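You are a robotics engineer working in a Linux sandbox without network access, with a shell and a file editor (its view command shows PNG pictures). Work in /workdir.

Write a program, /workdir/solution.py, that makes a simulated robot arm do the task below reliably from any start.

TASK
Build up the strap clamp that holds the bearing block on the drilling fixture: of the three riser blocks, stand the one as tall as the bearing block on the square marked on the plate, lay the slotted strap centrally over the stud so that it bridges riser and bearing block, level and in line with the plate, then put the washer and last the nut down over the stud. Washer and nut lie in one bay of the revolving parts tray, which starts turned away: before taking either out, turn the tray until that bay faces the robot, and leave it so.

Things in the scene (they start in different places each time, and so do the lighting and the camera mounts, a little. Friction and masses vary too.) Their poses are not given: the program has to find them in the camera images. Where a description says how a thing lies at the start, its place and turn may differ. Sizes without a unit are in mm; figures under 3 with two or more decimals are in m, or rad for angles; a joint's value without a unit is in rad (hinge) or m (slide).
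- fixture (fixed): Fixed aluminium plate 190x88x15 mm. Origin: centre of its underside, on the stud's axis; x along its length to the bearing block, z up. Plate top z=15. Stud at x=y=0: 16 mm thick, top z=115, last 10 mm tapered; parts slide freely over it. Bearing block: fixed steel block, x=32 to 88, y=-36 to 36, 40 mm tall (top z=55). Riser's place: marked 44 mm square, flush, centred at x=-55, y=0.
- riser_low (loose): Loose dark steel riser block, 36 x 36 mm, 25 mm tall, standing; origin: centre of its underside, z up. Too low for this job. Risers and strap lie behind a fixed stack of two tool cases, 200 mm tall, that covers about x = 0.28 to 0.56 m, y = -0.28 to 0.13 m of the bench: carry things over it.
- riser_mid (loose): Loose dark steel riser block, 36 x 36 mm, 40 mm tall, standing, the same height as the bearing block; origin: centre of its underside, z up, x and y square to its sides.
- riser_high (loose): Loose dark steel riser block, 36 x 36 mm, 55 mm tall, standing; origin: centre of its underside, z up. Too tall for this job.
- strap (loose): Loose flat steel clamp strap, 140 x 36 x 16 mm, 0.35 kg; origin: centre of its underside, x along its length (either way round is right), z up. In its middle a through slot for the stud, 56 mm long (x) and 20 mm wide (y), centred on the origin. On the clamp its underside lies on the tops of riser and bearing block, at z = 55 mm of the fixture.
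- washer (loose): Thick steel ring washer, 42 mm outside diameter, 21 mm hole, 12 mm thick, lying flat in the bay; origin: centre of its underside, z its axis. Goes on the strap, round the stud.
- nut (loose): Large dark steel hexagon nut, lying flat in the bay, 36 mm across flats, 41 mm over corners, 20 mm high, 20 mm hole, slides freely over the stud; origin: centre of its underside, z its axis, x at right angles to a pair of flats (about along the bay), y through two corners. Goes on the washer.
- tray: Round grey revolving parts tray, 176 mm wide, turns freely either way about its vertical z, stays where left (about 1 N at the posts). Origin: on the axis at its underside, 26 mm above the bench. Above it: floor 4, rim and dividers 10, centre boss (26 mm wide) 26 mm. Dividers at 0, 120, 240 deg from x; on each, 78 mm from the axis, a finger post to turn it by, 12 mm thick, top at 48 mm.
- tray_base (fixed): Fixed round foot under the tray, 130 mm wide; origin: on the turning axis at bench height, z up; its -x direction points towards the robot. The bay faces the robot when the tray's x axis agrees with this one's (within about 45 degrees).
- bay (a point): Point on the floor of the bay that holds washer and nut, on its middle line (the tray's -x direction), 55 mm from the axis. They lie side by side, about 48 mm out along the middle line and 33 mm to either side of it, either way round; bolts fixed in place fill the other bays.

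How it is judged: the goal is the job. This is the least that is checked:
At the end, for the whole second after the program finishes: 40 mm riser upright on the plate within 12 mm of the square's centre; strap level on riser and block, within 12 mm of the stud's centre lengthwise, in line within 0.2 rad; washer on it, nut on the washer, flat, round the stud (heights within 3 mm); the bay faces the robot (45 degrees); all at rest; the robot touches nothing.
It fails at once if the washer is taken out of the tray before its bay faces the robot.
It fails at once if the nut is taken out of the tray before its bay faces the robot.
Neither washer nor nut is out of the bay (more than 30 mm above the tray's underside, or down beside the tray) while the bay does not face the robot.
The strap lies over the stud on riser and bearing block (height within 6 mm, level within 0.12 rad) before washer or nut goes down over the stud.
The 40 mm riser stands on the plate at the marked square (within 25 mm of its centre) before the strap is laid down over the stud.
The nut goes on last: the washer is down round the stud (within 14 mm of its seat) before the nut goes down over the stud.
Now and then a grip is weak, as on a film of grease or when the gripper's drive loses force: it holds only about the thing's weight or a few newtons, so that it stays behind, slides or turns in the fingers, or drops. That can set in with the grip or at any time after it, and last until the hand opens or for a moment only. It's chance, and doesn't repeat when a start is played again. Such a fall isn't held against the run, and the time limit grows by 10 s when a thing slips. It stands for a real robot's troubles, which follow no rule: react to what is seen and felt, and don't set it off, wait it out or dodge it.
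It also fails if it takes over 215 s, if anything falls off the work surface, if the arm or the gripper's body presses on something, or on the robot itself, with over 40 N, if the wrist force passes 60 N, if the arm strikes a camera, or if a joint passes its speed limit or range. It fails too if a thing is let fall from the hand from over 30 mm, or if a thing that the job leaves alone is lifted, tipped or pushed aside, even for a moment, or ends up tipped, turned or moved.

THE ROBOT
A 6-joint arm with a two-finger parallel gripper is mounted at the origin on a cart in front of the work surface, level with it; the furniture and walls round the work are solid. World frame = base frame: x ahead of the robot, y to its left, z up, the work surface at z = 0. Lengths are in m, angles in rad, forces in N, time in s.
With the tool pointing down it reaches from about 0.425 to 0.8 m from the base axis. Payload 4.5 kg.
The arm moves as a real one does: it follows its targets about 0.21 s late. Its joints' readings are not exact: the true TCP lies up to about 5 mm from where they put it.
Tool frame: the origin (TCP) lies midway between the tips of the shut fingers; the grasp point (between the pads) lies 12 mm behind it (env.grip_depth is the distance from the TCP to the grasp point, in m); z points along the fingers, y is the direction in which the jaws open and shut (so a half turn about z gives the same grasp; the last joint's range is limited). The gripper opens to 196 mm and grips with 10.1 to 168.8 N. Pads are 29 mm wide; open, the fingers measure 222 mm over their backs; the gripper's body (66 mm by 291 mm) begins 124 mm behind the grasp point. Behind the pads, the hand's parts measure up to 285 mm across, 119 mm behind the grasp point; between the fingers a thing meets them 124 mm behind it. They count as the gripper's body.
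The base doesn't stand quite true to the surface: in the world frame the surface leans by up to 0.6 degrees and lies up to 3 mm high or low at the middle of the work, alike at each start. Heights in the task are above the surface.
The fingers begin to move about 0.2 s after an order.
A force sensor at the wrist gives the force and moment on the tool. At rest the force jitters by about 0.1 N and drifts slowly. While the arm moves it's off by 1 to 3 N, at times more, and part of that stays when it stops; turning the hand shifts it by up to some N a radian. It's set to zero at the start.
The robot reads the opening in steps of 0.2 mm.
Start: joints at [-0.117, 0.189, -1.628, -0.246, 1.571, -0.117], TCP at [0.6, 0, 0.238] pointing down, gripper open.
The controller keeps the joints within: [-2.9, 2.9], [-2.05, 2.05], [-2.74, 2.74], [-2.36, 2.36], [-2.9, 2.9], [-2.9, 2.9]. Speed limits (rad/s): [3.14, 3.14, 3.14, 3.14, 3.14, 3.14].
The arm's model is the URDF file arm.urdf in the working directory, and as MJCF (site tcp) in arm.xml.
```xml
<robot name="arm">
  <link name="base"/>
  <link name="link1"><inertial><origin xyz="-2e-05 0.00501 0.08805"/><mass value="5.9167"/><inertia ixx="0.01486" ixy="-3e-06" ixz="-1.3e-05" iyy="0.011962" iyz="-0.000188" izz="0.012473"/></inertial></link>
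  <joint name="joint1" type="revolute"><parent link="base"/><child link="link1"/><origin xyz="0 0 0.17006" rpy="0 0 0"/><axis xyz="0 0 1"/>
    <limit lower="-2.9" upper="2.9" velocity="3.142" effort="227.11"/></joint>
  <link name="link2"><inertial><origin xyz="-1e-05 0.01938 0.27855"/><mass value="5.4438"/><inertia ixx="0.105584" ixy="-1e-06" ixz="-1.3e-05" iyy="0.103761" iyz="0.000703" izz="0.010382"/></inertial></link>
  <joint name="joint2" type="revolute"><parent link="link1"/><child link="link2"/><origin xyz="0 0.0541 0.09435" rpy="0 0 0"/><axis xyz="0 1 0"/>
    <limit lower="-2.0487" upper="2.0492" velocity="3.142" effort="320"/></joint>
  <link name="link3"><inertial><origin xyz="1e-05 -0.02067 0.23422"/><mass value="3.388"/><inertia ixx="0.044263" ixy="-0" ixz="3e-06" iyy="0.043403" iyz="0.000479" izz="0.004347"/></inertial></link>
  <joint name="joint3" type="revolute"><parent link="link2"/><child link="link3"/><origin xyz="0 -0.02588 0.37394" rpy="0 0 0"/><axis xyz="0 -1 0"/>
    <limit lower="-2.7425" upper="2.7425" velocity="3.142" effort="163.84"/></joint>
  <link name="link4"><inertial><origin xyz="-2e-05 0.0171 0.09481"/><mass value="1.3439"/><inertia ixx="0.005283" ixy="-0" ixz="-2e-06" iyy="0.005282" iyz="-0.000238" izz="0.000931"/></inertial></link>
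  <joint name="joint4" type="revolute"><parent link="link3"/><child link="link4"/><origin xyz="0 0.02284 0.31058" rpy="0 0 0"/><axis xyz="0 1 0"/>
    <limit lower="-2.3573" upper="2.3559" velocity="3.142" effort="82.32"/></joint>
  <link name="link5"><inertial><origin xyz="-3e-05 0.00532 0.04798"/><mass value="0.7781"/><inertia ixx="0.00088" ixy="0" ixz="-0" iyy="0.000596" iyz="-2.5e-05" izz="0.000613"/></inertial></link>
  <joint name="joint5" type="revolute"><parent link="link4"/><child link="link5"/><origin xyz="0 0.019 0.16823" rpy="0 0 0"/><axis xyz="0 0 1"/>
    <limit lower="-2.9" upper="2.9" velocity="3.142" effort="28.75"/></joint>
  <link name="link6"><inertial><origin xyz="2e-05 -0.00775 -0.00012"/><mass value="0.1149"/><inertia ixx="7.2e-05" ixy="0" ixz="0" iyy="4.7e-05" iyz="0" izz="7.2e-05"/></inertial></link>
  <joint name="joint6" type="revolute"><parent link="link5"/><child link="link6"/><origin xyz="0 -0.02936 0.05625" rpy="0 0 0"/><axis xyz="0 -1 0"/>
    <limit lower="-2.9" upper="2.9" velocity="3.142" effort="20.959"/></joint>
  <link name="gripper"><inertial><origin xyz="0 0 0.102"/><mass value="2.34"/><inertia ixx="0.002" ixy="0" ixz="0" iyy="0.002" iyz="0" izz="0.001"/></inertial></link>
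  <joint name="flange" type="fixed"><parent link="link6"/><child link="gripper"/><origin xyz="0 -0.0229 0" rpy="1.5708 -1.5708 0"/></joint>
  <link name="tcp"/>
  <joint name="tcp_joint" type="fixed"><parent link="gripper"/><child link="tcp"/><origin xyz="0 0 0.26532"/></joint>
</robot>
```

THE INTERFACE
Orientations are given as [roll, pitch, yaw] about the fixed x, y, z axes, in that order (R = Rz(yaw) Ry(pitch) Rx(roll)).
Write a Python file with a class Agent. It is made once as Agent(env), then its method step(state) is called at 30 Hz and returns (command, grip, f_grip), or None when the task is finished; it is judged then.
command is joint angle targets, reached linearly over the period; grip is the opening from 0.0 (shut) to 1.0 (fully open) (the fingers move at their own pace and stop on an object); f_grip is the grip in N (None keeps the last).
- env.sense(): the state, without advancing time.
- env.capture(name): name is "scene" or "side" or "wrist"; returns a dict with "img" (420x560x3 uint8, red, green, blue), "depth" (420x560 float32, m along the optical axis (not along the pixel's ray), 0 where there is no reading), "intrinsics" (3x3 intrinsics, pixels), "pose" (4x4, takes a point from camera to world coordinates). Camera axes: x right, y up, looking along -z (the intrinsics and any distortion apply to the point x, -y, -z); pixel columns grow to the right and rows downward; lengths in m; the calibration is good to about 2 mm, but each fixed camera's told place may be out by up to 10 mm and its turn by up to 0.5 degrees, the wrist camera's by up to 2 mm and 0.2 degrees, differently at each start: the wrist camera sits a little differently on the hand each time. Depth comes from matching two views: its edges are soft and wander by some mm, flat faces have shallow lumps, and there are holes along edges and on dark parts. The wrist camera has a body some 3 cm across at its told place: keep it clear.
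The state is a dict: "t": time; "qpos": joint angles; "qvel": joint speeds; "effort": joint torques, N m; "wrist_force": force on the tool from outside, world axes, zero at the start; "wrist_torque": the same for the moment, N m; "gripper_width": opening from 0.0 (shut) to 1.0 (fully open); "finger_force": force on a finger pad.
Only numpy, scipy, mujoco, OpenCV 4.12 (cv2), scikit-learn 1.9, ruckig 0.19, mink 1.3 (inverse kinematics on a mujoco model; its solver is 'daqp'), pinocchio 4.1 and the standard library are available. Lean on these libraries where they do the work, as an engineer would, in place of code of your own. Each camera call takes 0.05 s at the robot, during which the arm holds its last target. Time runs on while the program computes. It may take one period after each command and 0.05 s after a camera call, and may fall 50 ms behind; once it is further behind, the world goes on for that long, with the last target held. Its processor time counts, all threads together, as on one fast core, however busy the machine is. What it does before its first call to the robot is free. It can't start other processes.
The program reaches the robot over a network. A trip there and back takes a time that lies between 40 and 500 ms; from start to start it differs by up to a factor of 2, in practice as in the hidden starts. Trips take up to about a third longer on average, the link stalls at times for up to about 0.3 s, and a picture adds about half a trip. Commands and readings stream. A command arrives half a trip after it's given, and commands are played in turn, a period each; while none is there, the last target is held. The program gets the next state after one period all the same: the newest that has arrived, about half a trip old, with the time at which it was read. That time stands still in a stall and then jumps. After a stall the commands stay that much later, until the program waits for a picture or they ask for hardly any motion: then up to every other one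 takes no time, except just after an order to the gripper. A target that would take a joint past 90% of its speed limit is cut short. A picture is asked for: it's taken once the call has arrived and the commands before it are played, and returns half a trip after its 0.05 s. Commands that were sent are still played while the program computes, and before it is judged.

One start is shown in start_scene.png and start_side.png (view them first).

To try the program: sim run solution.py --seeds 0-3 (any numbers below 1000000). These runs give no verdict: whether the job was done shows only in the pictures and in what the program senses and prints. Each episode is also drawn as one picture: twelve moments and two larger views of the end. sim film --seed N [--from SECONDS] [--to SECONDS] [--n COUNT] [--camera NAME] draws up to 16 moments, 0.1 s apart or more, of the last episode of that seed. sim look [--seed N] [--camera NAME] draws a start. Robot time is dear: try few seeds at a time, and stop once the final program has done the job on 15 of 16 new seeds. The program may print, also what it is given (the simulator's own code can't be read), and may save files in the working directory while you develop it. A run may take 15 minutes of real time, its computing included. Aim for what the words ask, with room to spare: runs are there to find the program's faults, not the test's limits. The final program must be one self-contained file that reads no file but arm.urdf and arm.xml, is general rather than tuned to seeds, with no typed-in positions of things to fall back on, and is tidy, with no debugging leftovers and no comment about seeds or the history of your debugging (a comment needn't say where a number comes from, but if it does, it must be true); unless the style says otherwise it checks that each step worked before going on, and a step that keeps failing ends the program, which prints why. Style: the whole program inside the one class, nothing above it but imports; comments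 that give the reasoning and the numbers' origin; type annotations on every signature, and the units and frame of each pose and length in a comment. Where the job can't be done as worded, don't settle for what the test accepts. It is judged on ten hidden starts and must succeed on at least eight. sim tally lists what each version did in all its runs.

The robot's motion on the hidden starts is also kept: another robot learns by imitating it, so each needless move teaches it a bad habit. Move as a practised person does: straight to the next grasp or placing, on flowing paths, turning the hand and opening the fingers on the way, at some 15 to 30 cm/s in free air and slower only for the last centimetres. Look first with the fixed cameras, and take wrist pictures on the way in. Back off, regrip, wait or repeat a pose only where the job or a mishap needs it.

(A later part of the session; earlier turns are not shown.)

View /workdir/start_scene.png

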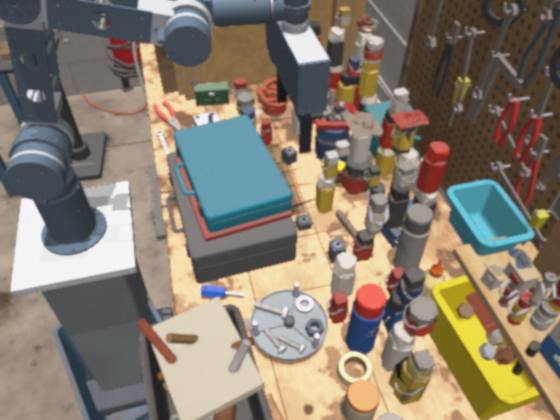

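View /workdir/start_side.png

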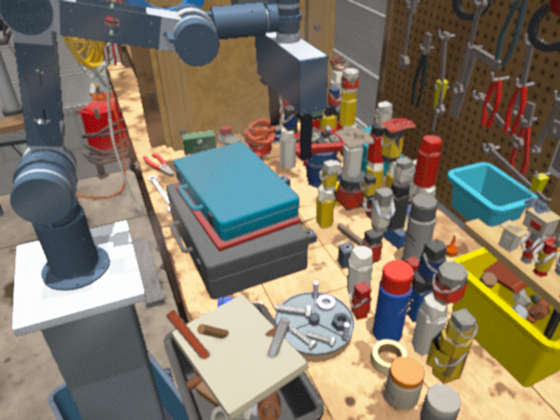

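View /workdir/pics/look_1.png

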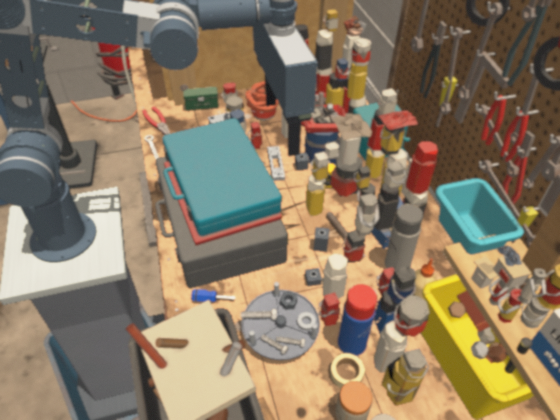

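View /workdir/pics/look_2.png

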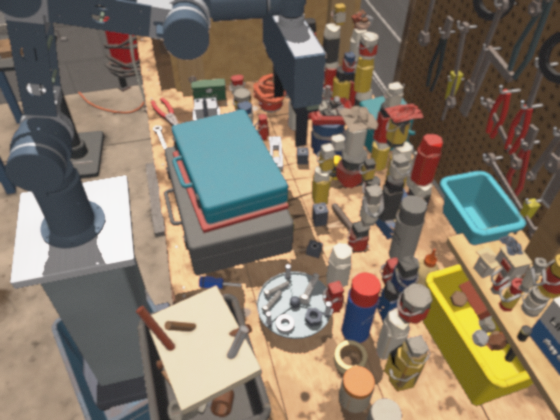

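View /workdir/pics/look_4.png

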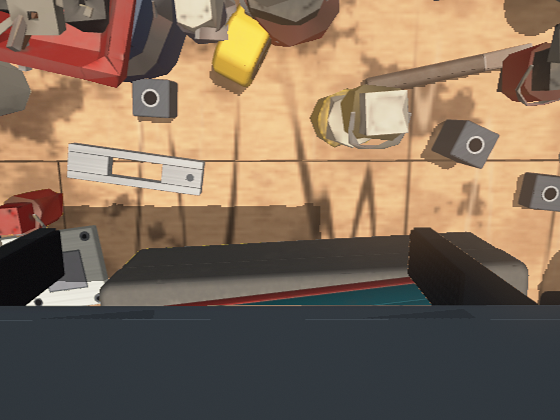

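```bash
cd /workdir; mkdir -p data dev; cat > dev/grab.py <<'E'
import numpy as np, pickle, time, os
class Agent:
    def __init__(s, env):
        s.env=env
        print([a for a in dir(env) if not a.startswith('_')], env.grip_depth)
    def step(s, st):
        print(st)
        d={'st':st}
        for n in ('scene','side','wrist'):
            d[n]=s.env.capture(n); print(n, s.env.sense()['t'], d[n].keys())
        k=len(os.listdir('/workdir/data'))
        pickle.dump(d,open(f'/workdir/data/g{k}_{os.getpid()}.pkl','wb'))
        return None
E
time sim run dev/grab.py --seeds 0-5; ls data
```

```text
seed 0: ran (2.23 s)
  peaks (forces smoothed over 0.04 s; joint_speed as a share of its limit): {'wrist_N': 0.03, 'joint_speed': 0.0}
  printed:
    ['IKError', 'capture', 'grip_depth', 'sense'] 0.0115
    {'t': 0.0, 'qpos': array([-0.11700445,  0.18927988, -1.62876054, -0.24561842,  1.57080219,
           -0.11701539]), 'qvel': array([ 1.24292537e-03, -7.37870342e-04, -2.57308300e-03, -5.36423069e-04,
           -1.89160338e-03, -9.32450612e-05]), 'effort': array([-1.21674882e-01, -3.74192774e+01,  2.92788654e+01, -8.22895270e+00,
           -1.57138369e-02,  3.82175339e-03]), 'wrist_force': array([0., 0., 0.]), 'wrist_torque': array([-3.73022421e-05, -5.24854464e-04,  3.17489924e-04]), 'finger_force': 0.0, 'gripper_width': 0.9998676844783715}
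    scene 0.2333 dict_keys(['img', 'depth', 'intrinsics', 'pose'])
    side 0.525 dict_keys(['img', 'depth', 'intrinsics', 'pose'])
    wrist 0.8417 dict_keys(['img', 'depth', 'intrinsics', 'pose'])
seed 1: ran (2.17 s)
  peaks (forces smoothed over 0.04 s; joint_speed as a share of its limit): {'wrist_N': 0.03, 'joint_speed': 0.0}
  printed:
    ['IKError', 'capture', 'grip_depth', 'sense'] 0.0115
    {'t': 0.0, 'qpos': array([-0.11699723,  0.1892865 , -1.6287706 , -0.2456256 ,  1.57080423,
           -0.1169963 ]), 'qvel': array([-0.0004996 ,  0.00049049, -0.00220143,  0.00040744,  0.00295731,
            0.00210543]), 'effort': array([-1.19599963e-01, -3.74318244e+01,  2.92836011e+01, -8.22753173e+00,
           -5.14051003e-03,  8.90473813e-03]), 'wrist_force': array([0., 0., 0.]), 'wrist_torque': array([0.00608336, 0.00405534, 0.00229228]), 'finger_force': 0.0, 'gripper_width': 0.9998676844783715}
    scene 0.2167 dict_keys(['img', 'depth', 'intrinsics', 'pose'])
    side 0.4917 dict_keys(['img', 'depth', 'intrinsics', 'pose'])
    wrist 0.7917 dict_keys(['img', 'depth', 'intrinsics', 'pose'])
seed 2: ran (2.08 s)
  peaks (forces smoothed over 0.04 s; joint_speed as a share of its limit): {'wrist_N': 0.03, 'joint_speed': 0.0}
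  printed:
    ['IKError', 'capture', 'grip_depth', 'sense'] 0.0115
    {'t': 0.0, 'qpos': array([-0.11698751,  0.18928674, -1.62876596, -0.24561909,  1.57079638,
           -0.11699051]), 'qvel': array([-0.00081384, -0.00108277,  0.00155276,  0.00142148,  0.00173633,
           -0.0019461 ]), 'effort': array([-1.21640509e-01, -3.74402587e+01,  2.92784915e+01, -8.22914344e+00,
           -1.48456249e-02, -6.89793817e-03]), 'wrist_force': array([0., 0., 0.]), 'wrist_torque': array([-9.33865038e-05,  8.83779546e-04,  6.66452369e-04]), 'finger_force': 0.0, 'gripper_width': 0.9998676844783715}
    scene 0.1917 dict_keys(['img', 'depth', 'intrinsics', 'pose'])
    side 0.45 dict_keys(['img', 'depth', 'intrinsics', 'pose'])
    wrist 0.7167 dict_keys(['img', 'depth', 'intrinsics', 'pose'])
seed 3: ran (1.91 s)
  peaks (forces smoothed over 0.04 s; joint_speed as a share of its limit): {'wrist_N': 0.03, 'joint_speed': 0.0}
  printed:
    ['IKError', 'capture', 'grip_depth', 'sense'] 0.0115
    {'t': 0.0, 'qpos': array([-0.11699451,  0.18928544, -1.62877317, -0.24561991,  1.57081395,
           -0.11700011]), 'qvel': array([-0.00122882,  0.00130531,  0.00022612,  0.00192308, -0.00028831,
           -0.00135435]), 'effort': array([-1.29648853e-01, -3.74544290e+01,  2.92763359e+01, -8.21840876e+00,
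           -1.03304493e-02, -1.37771958e-03]), 'wrist_force': array([0., 0., 0.]), 'wrist_torque': array([-0.00478909,  0.0007501 ,  0.00365085]), 'finger_force': 0.0, 'gripper_width': 0.9998676844783715}
    scene 0.15 dict_keys(['img', 'depth', 'intrinsics', 'pose'])
    side 0.3583 dict_keys(['img', 'depth', 'intrinsics', 'pose'])
    wrist 0.5583 dict_keys(['img', 'depth', 'intrinsics', 'pose'])
seed 4: ran (2.22 s)
  peaks (forces smoothed over 0.04 s; joint_speed as a share of its limit): {'wrist_N': 0.03, 'joint_speed': 0.0}
  printed:
    ['IKError', 'capture', 'grip_depth', 'sense'] 0.0115
    {'t': 0.0, 'qpos': array([-0.11699553,  0.1892868 , -1.628768  , -0.24561412,  1.57080574,
           -0.1170006 ]), 'qvel': array([-0.00029254,  0.00064299, -0.00076638, -0.00061246, -0.00095355,
            0.00050616]), 'effort': array([-1.23309185e-01, -3.74476826e+01,  2.92762930e+01, -8.22534902e+00,
           -2.34026708e-02, -5.24155714e-03]), 'wrist_force': array([0., 0., 0.]), 'wrist_torque': array([ 0.00084955, -0.00158894,  0.00743545]), 'finger_force': 0.0, 'gripper_width': 0.9998676844783715}
    scene 0.225 dict_keys(['img', 'depth', 'intrinsics', 'pose'])
    side 0.525 dict_keys(['img', 'depth', 'intrinsics', 'pose'])
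    wrist 0.8333 dict_keys(['img', 'depth', 'intrinsics', 'pose'])
seed 5: ran (2.18 s)
  peaks (forces smoothed over 0.04 s; joint_speed as a share of its limit): {'wrist_N': 0.03, 'joint_speed': 0.0}
  printed:
    ['IKError', 'capture', 'grip_depth', 'sense'] 0.0115
    {'t': 0.0, 'qpos': array([-0.11699397,  0.18927915, -1.62876988, -0.24563092,  1.57080711,
           -0.11700967]), 'qvel': array([ 0.00066757,  0.00270568, -0.00127814, -0.00173673,  0.0009861 ,
           -0.00013286]), 'effort': array([-1.22362743e-01, -3.74652193e+01,  2.92667093e+01, -8.22093891e+00,
           -2.59707520e-02,  4.44906641e-03]), 'wrist_force': array([0., 0., 0.]), 'wrist_torque': array([-0.0071558 , -0.00251678, -0.00061049]), 'finger_force': 0.0, 'gripper_width': 0.9998676844783715}
    scene 0.2083 dict_keys(['img', 'depth', 'intrinsics', 'pose'])
    side 0.5 dict_keys(['img', 'depth', 'intrinsics', 'pose'])
    wrist 0.8 dict_keys(['img', 'depth', 'intrinsics', 'pose'])
6 run
g0_1040.pkl
g1_1034.pkl
g2_1031.pkl
g3_1032.pkl
g4_1070.pkl
g5_1067.pkl

real	0m24.832s
user	0m0.035s
sys	0m0.002s
```

```bash
cd /workdir; cat > dev/u.py <<'E'
import numpy as np, pickle, cv2, glob
np.set_printoptions(precision=4,suppress=True,linewidth=150)
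def cloud(c):
    K=c['intrinsics'];d=c['depth'];v,u=np.indices(d.shape)
    p=np.stack([(u-K[0,2])/K[0,0]*d,-(v-K[1,2])/K[1,1]*d,-d],-1)
    return p@c['pose'][:3,:3].T+c['pose'][:3,3]
def hcol(z,lo=-0.02,hi=0.25,m=None):
    a=cv2.applyColorMap(np.clip((z-lo)/(hi-lo)*255,0,255).astype(np.uint8),cv2.COLORMAP_TURBO)
    if m is not None:a[~m]=0
    return a
def top(cs,x=(0.2,1.0),y=(-0.7,0.6),r=0.002,zmax=0.4):
    P=np.concatenate([cloud(c)[c['depth']>0] for c in cs]);C=np.concatenate([c['img'][c['depth']>0] for c in cs])
    m=(P[:,0]>x[0])&(P[:,0]<x[1])&(P[:,1]>y[0])&(P[:,1]<y[1])&(P[:,2]<zmax);P=P[m];C=C[m]
    o=np.argsort(P[:,2]);P=P[o];C=C[o]
    H=int((x[1]-x[0])/r)+1;W=int((y[1]-y[0])/r)+1
    i=((x[1]-P[:,0])/r).astype(int);j=((y[1]-P[:,1])/r).astype(int)
    Z=np.full((H,W),-1.);I=np.zeros((H,W,3),np.uint8);Z[i,j]=P[:,2];I[i,j]=C
    return I[...,::-1].copy(),Z
E
cat > dev/v.py <<'E'
from u import *
fs=sorted(glob.glob('../data/g*'));D=[pickle.load(open(f,'rb')) for f in fs]
for n in ('scene','side','wrist'):
    print(n,D[0][n]['intrinsics']);
    for d in D[:2]:print(d[n]['pose'])
d=D[0]
cv2.imwrite('a.png',np.vstack([np.hstack([d[n]['img'][...,::-1],hcol(cloud(d[n])[...,2],m=d[n]['depth']>0)]) for n in ('scene','side','wrist')]))
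cv2.imwrite('b.png',np.vstack([np.hstack([d['wrist']['img'][:310,:,::-1] for d in D[i:i+2]]) for i in (0,2,4)]))
I,Z=top([d[n] for d in D for n in ('scene','side','wrist')],zmax=0.33)
a=hcol(Z,hi=0.3,m=Z>-1)
I=cv2.resize(I,None,fx=2,fy=2,interpolation=0);a=cv2.resize(a,None,fx=2,fy=2,interpolation=0)
for im in (I,a):
  for x in np.arange(0.2,1,0.1): cv2.line(im,(0,int((1-x)*1000)),(1300,int((1-x)*1000)),(255,255,255),1);cv2.putText(im,'%.1f'%x,(0,int((1-x)*1000)),0,0.5,(255,255,255))
  for y in np.arange(-0.6,.6,0.1): cv2.line(im,(int((.6-y)*1000),0),(int((.6-y)*1000),800),(255,255,255),1);cv2.putText(im,'%.1f'%y,(int((.6-y)*1000),15),0,0.5,(255,255,255))
cv2.imwrite('c.png',np.vstack([I,a]))
E
cd dev; python v.py
```

View /workdir/dev/a.png

View /workdir/dev/b.png

View /workdir/dev/c.png

```text
scene [[506.6221   0.     275.9982]
 [  0.     506.6221 203.3716]
 [  0.       0.       1.    ]]
[[ 0.9741  0.1485 -0.1707  0.3064]
 [-0.2253  0.7052 -0.6723 -0.9983]
 [ 0.0205  0.6933  0.7204  1.0443]
 [ 0.      0.      0.      1.    ]]
[[ 0.9677  0.1794 -0.177   0.2956]
 [-0.252   0.7003 -0.6679 -1.0108]
 [ 0.0041  0.6909  0.7229  1.0397]
 [ 0.      0.      0.      1.    ]]
side [[485.288    0.     278.4055]
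 [  0.     485.288  216.1722]
 [  0.       0.       1.    ]]
[[ 0.9321  0.1979 -0.3035  0.1481]
 [-0.3613  0.5695 -0.7383 -1.0752]
 [ 0.0267  0.7978  0.6024  0.8485]
 [ 0.      0.      0.      1.    ]]
[[ 0.9287  0.2272 -0.293   0.1725]
 [-0.3706  0.541  -0.755  -1.0745]
 [-0.013   0.8097  0.5866  0.8512]
 [ 0.      0.      0.      1.    ]]
wrist [[448.9297   0.     276.9084]
 [  0.     448.9297 208.5807]
 [  0.       0.       1.    ]]
[[-0.0002  0.976   0.2176  0.6781]
 [-1.     -0.0001 -0.0005 -0.0235]
 [-0.0004 -0.2176  0.976   0.483 ]
 [ 0.      0.      0.      1.    ]]
[[-0.0002  0.976   0.2176  0.6781]
 [-1.     -0.0001 -0.0005 -0.0235]
 [-0.0004 -0.2176  0.976   0.483 ]
 [ 0.      0.      0.      1.    ]]
```

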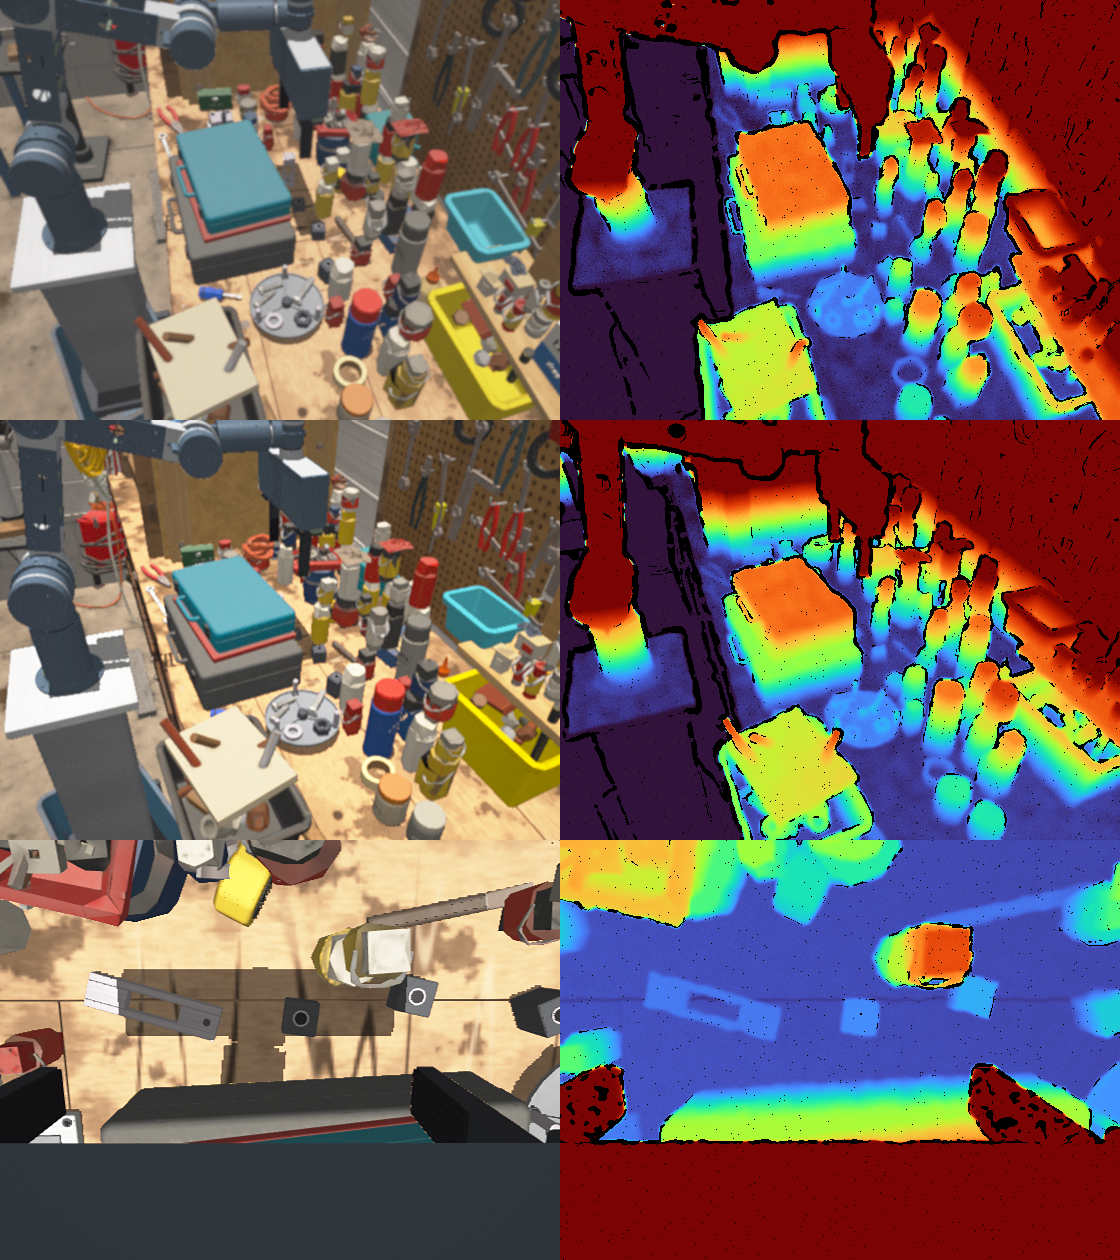

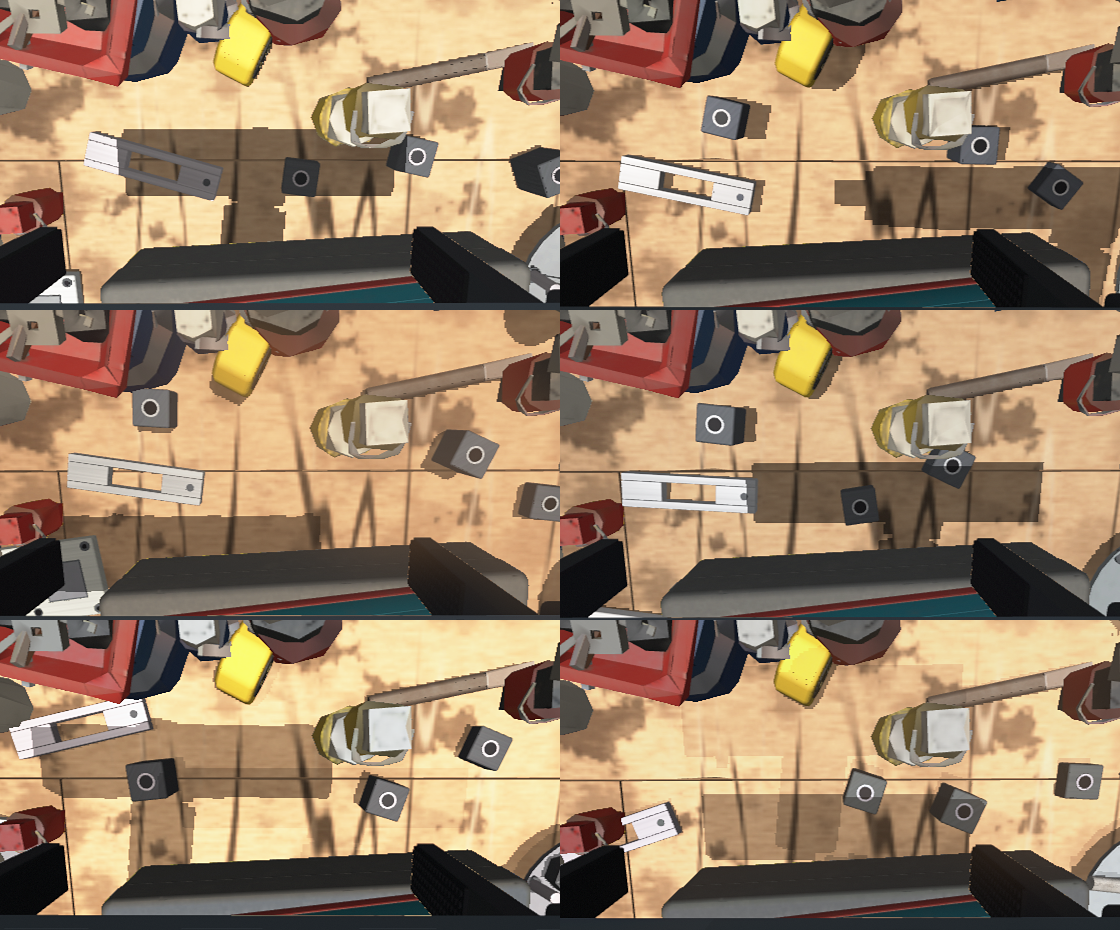

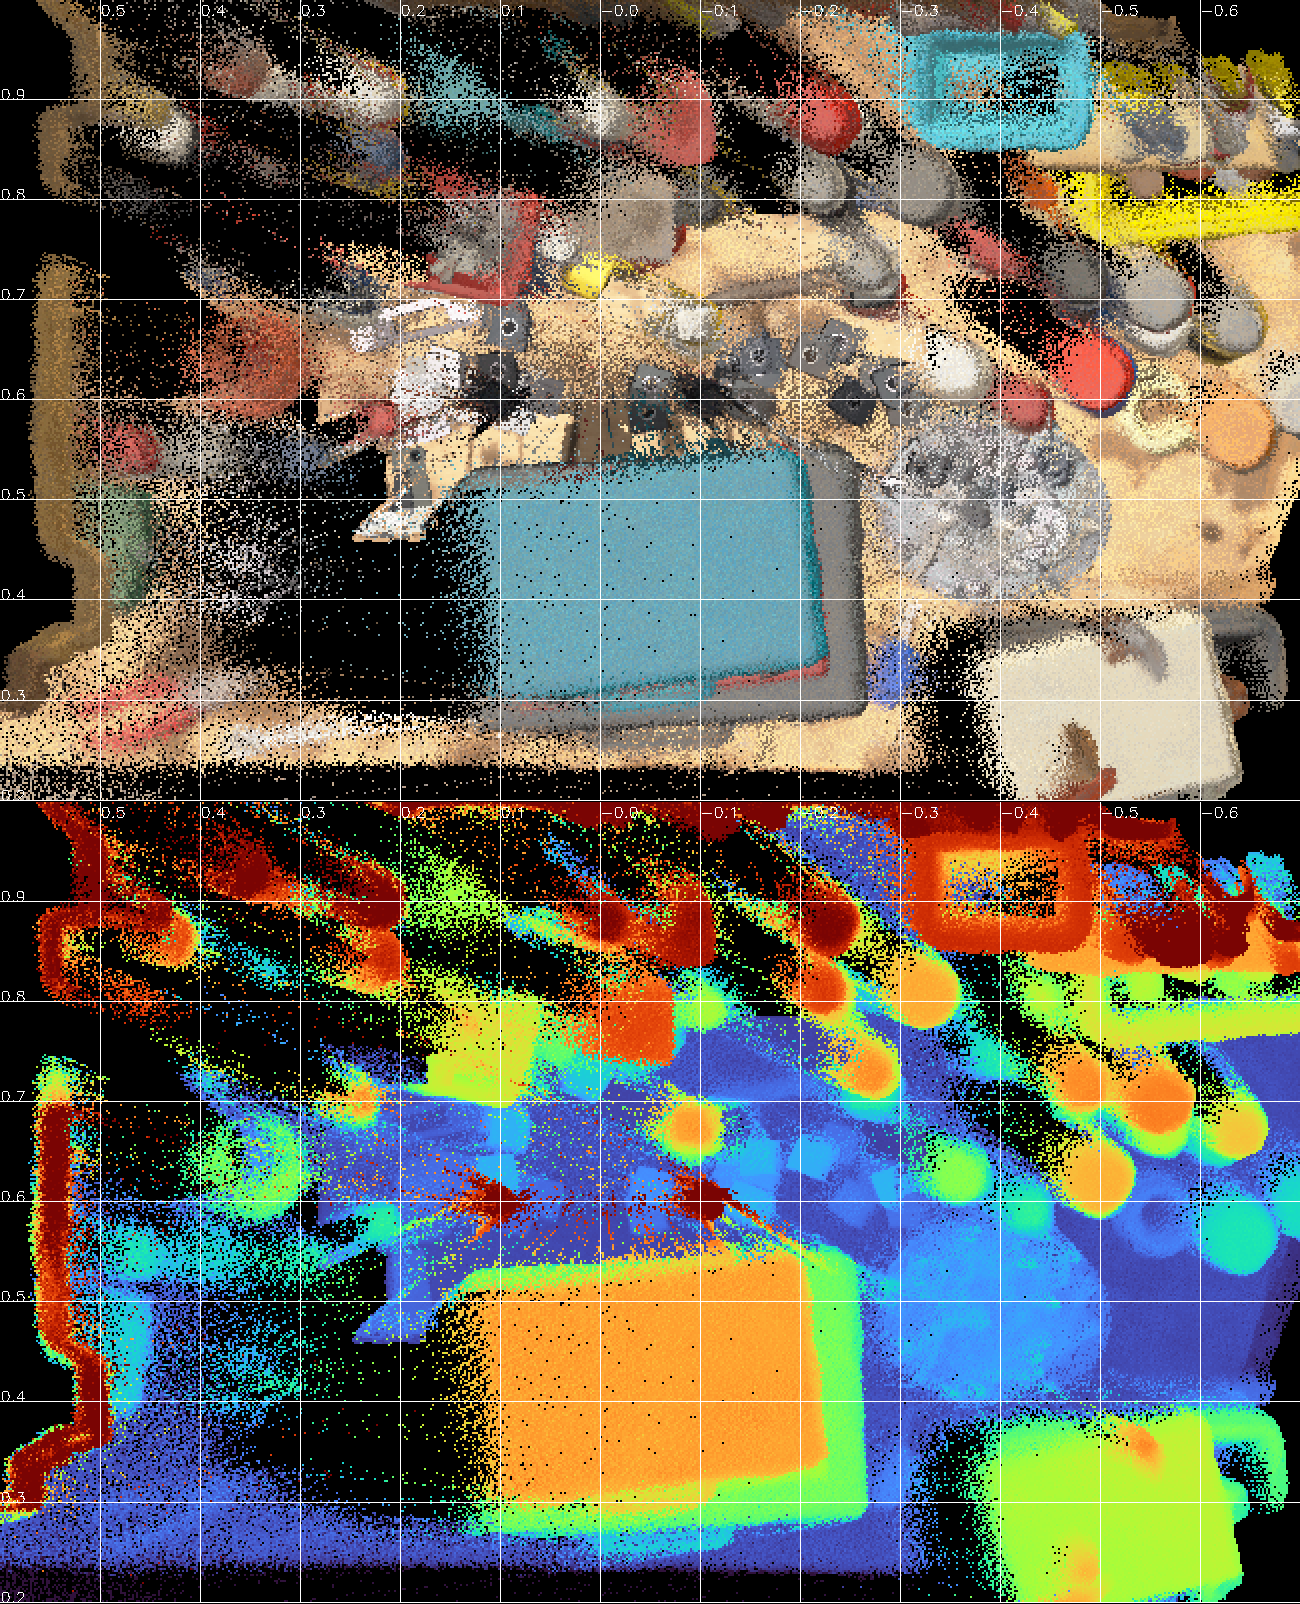

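```bash
cd /workdir; cat > dev/survey.py <<'E'
import numpy as np, pickle, time, os, mujoco
from scipy.spatial.transform import Rotation as Ro
class Agent:
    def __init__(s, env):
        s.env=env; s.m=mujoco.MjModel.from_xml_path('arm.xml'); s.d=mujoco.MjData(s.m); s.g=s.run(); s.log=[];s.caps=[]
    def fk(s,q):
        s.d.qpos[:]=q; mujoco.mj_kinematics(s.m,s.d); mujoco.mj_comPos(s.m,s.d)
        return s.d.site_xpos[0].copy(), s.d.site_xmat[0].reshape(3,3).copy()
    def ik(s,p,R,q):
        q=q.copy();J=np.zeros((6,6))
        for i in range(6):
            p0,R0=s.fk(q); mujoco.mj_jacSite(s.m,s.d,J[:3],J[3:],0)
            q+=np.linalg.solve(J,np.r_[p-p0,Ro.from_matrix(R@R0.T).as_rotvec()])
        return q
    def go(s,p,yaw,w,T):
        p0=s.p;y0=s.yaw;n=int(T*30)
        for i in range(1,n+1):
            u=i/n;u=u**3*(10-15*u+6*u*u)
            s.p=p0+(np.array(p)-p0)*u; s.yaw=y0+(yaw-y0)*u
            s.q=s.ik(s.p,Ro.from_euler('z',s.yaw).as_matrix()@s.R0,s.q)
            yield s.q,w,30.
        s.w=w
    def hold(s,T):
        for i in range(int(T*30)): yield s.q,s.w,30.
    def cap(s,n='wrist'):
        c=s.env.capture(n);c['st']=s.env.sense();c['q']=s.q.copy();c['name']=n;s.caps.append(c)
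    def run(s):
        s.q=s.st['qpos'].copy(); s.p,s.R0=s.fk(s.q); s.yaw=0; print(s.R0)
        s.cap('scene');s.cap('side');s.cap()
        yield from s.go([0.58,0.2,0.26],0,0.3,1.5); s.cap(); yield from s.hold(.6); s.cap()
        yield from s.go([0.45,0.31,0.26],0,0.0,1.2); yield from s.hold(.6); s.cap();s.cap('scene');s.cap('side')
        yield from s.go([0.45,0.31,0.16],0,0.3,1.0); yield from s.hold(.6); s.cap()
        yield from s.go([0.45,0.31,0.26],0,0.3,.8)
        yield from s.go([0.6,-0.2,0.26],0,0.3,2.2); yield from s.hold(.6); s.cap()
        yield from s.go([0.48,-0.39,0.26],0,0.3,1.3); yield from s.hold(.6); s.cap()
        yield from s.go([0.48,-0.39,0.13],0,0.3,1.); yield from s.hold(.6); s.cap();s.cap('scene');s.cap('side')
        pickle.dump((s.caps,s.log),open(f'/workdir/data/s_{os.getpid()}.pkl','wb'))
    def step(s, st):
        s.st=st; r=next(s.g,None); s.log.append((st,r)); return r
E
time sim run dev/survey.py --seeds 10-13; ls data
```

```text
seed 10: ran (18.43 s)
  peaks (forces smoothed over 0.04 s; joint_speed as a share of its limit): {'wrist_N': 1.77, 'joint_speed': 0.26}
  printed:
    [[ 9.99998655e-01  4.90878415e-06 -1.64032114e-03]
     [ 5.25001572e-06 -9.99999978e-01  2.08023051e-04]
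     [-1.64032008e-03 -2.08031383e-04 -9.99998633e-01]]
seed 11: ran (17.94 s)
  peaks (forces smoothed over 0.04 s; joint_speed as a share of its limit): {'wrist_N': 1.77, 'joint_speed': 0.26}
  printed:
    [[ 9.99998692e-01 -2.09917150e-06 -1.61718777e-03]
     [-1.76689098e-06 -9.99999979e-01  2.05469518e-04]
     [-1.61718817e-03 -2.05466392e-04 -9.99998671e-01]]
seed 12: ran (17.32 s)
  peaks (forces smoothed over 0.04 s; joint_speed as a share of its limit): {'wrist_N': 1.77, 'joint_speed': 0.26}
  printed:
    [[ 9.99998674e-01  3.46199607e-06 -1.62851064e-03]
     [ 3.79985193e-06 -9.99999978e-01  2.07460051e-04]
     [-1.62850989e-03 -2.07465964e-04 -9.99998652e-01]]
seed 13: ran (17.19 s)
  peaks (forces smoothed over 0.04 s; joint_speed as a share of its limit): {'wrist_N': 1.75, 'joint_speed': 0.26}
  printed:
    [[ 9.99998681e-01  5.40620209e-06 -1.62440637e-03]
     [ 5.73569634e-06 -9.99999979e-01  2.02835200e-04]
     [-1.62440524e-03 -2.02844250e-04 -9.99998660e-01]]
seed 10 drawn, picture: /workdir/pics/film_10_10.png
seed 11 drawn, picture: /workdir/pics/film_10_11.png
seed 12 drawn, picture: /workdir/pics/film_10_12.png
seed 13 drawn, picture: /workdir/pics/film_10_13.png
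4 run
g0_1040.pkl
g1_1034.pkl
g2_1031.pkl
g3_1032.pkl
g4_1070.pkl
g5_1067.pkl
s_1135.pkl
s_1138.pkl
s_1143.pkl
s_1144.pkl

real	1m10.525s
user	0m0.048s
sys	0m0.008s
```

```bash
cd /workdir/dev; cat > v2.py <<'E'
from u import *
D=[pickle.load(open(f,'rb')) for f in sorted(glob.glob('../data/s_*'))]
W=[[c for c in d[0] if c['name']=='wrist'] for d in D]
for k,idx in (('a',(2,3,4)),('b',(5,6,7))):
  cv2.imwrite(k+'.png',np.vstack([np.hstack([w[i]['img'][:310,:,::-1] for i in idx]) for w in W]))
I,Z=top([c for c in W[0]],zmax=0.25,r=0.001,x=(0.25,0.85),y=(-.65,.6))
a=hcol(Z,hi=0.25,m=Z>-1)
cv2.imwrite('c.png',np.vstack([I,a]))
E
python v2.py
```

View /workdir/dev/a.png

View /workdir/dev/b.png

View /workdir/dev/c.png

View /workdir/pics/film_10_10.png

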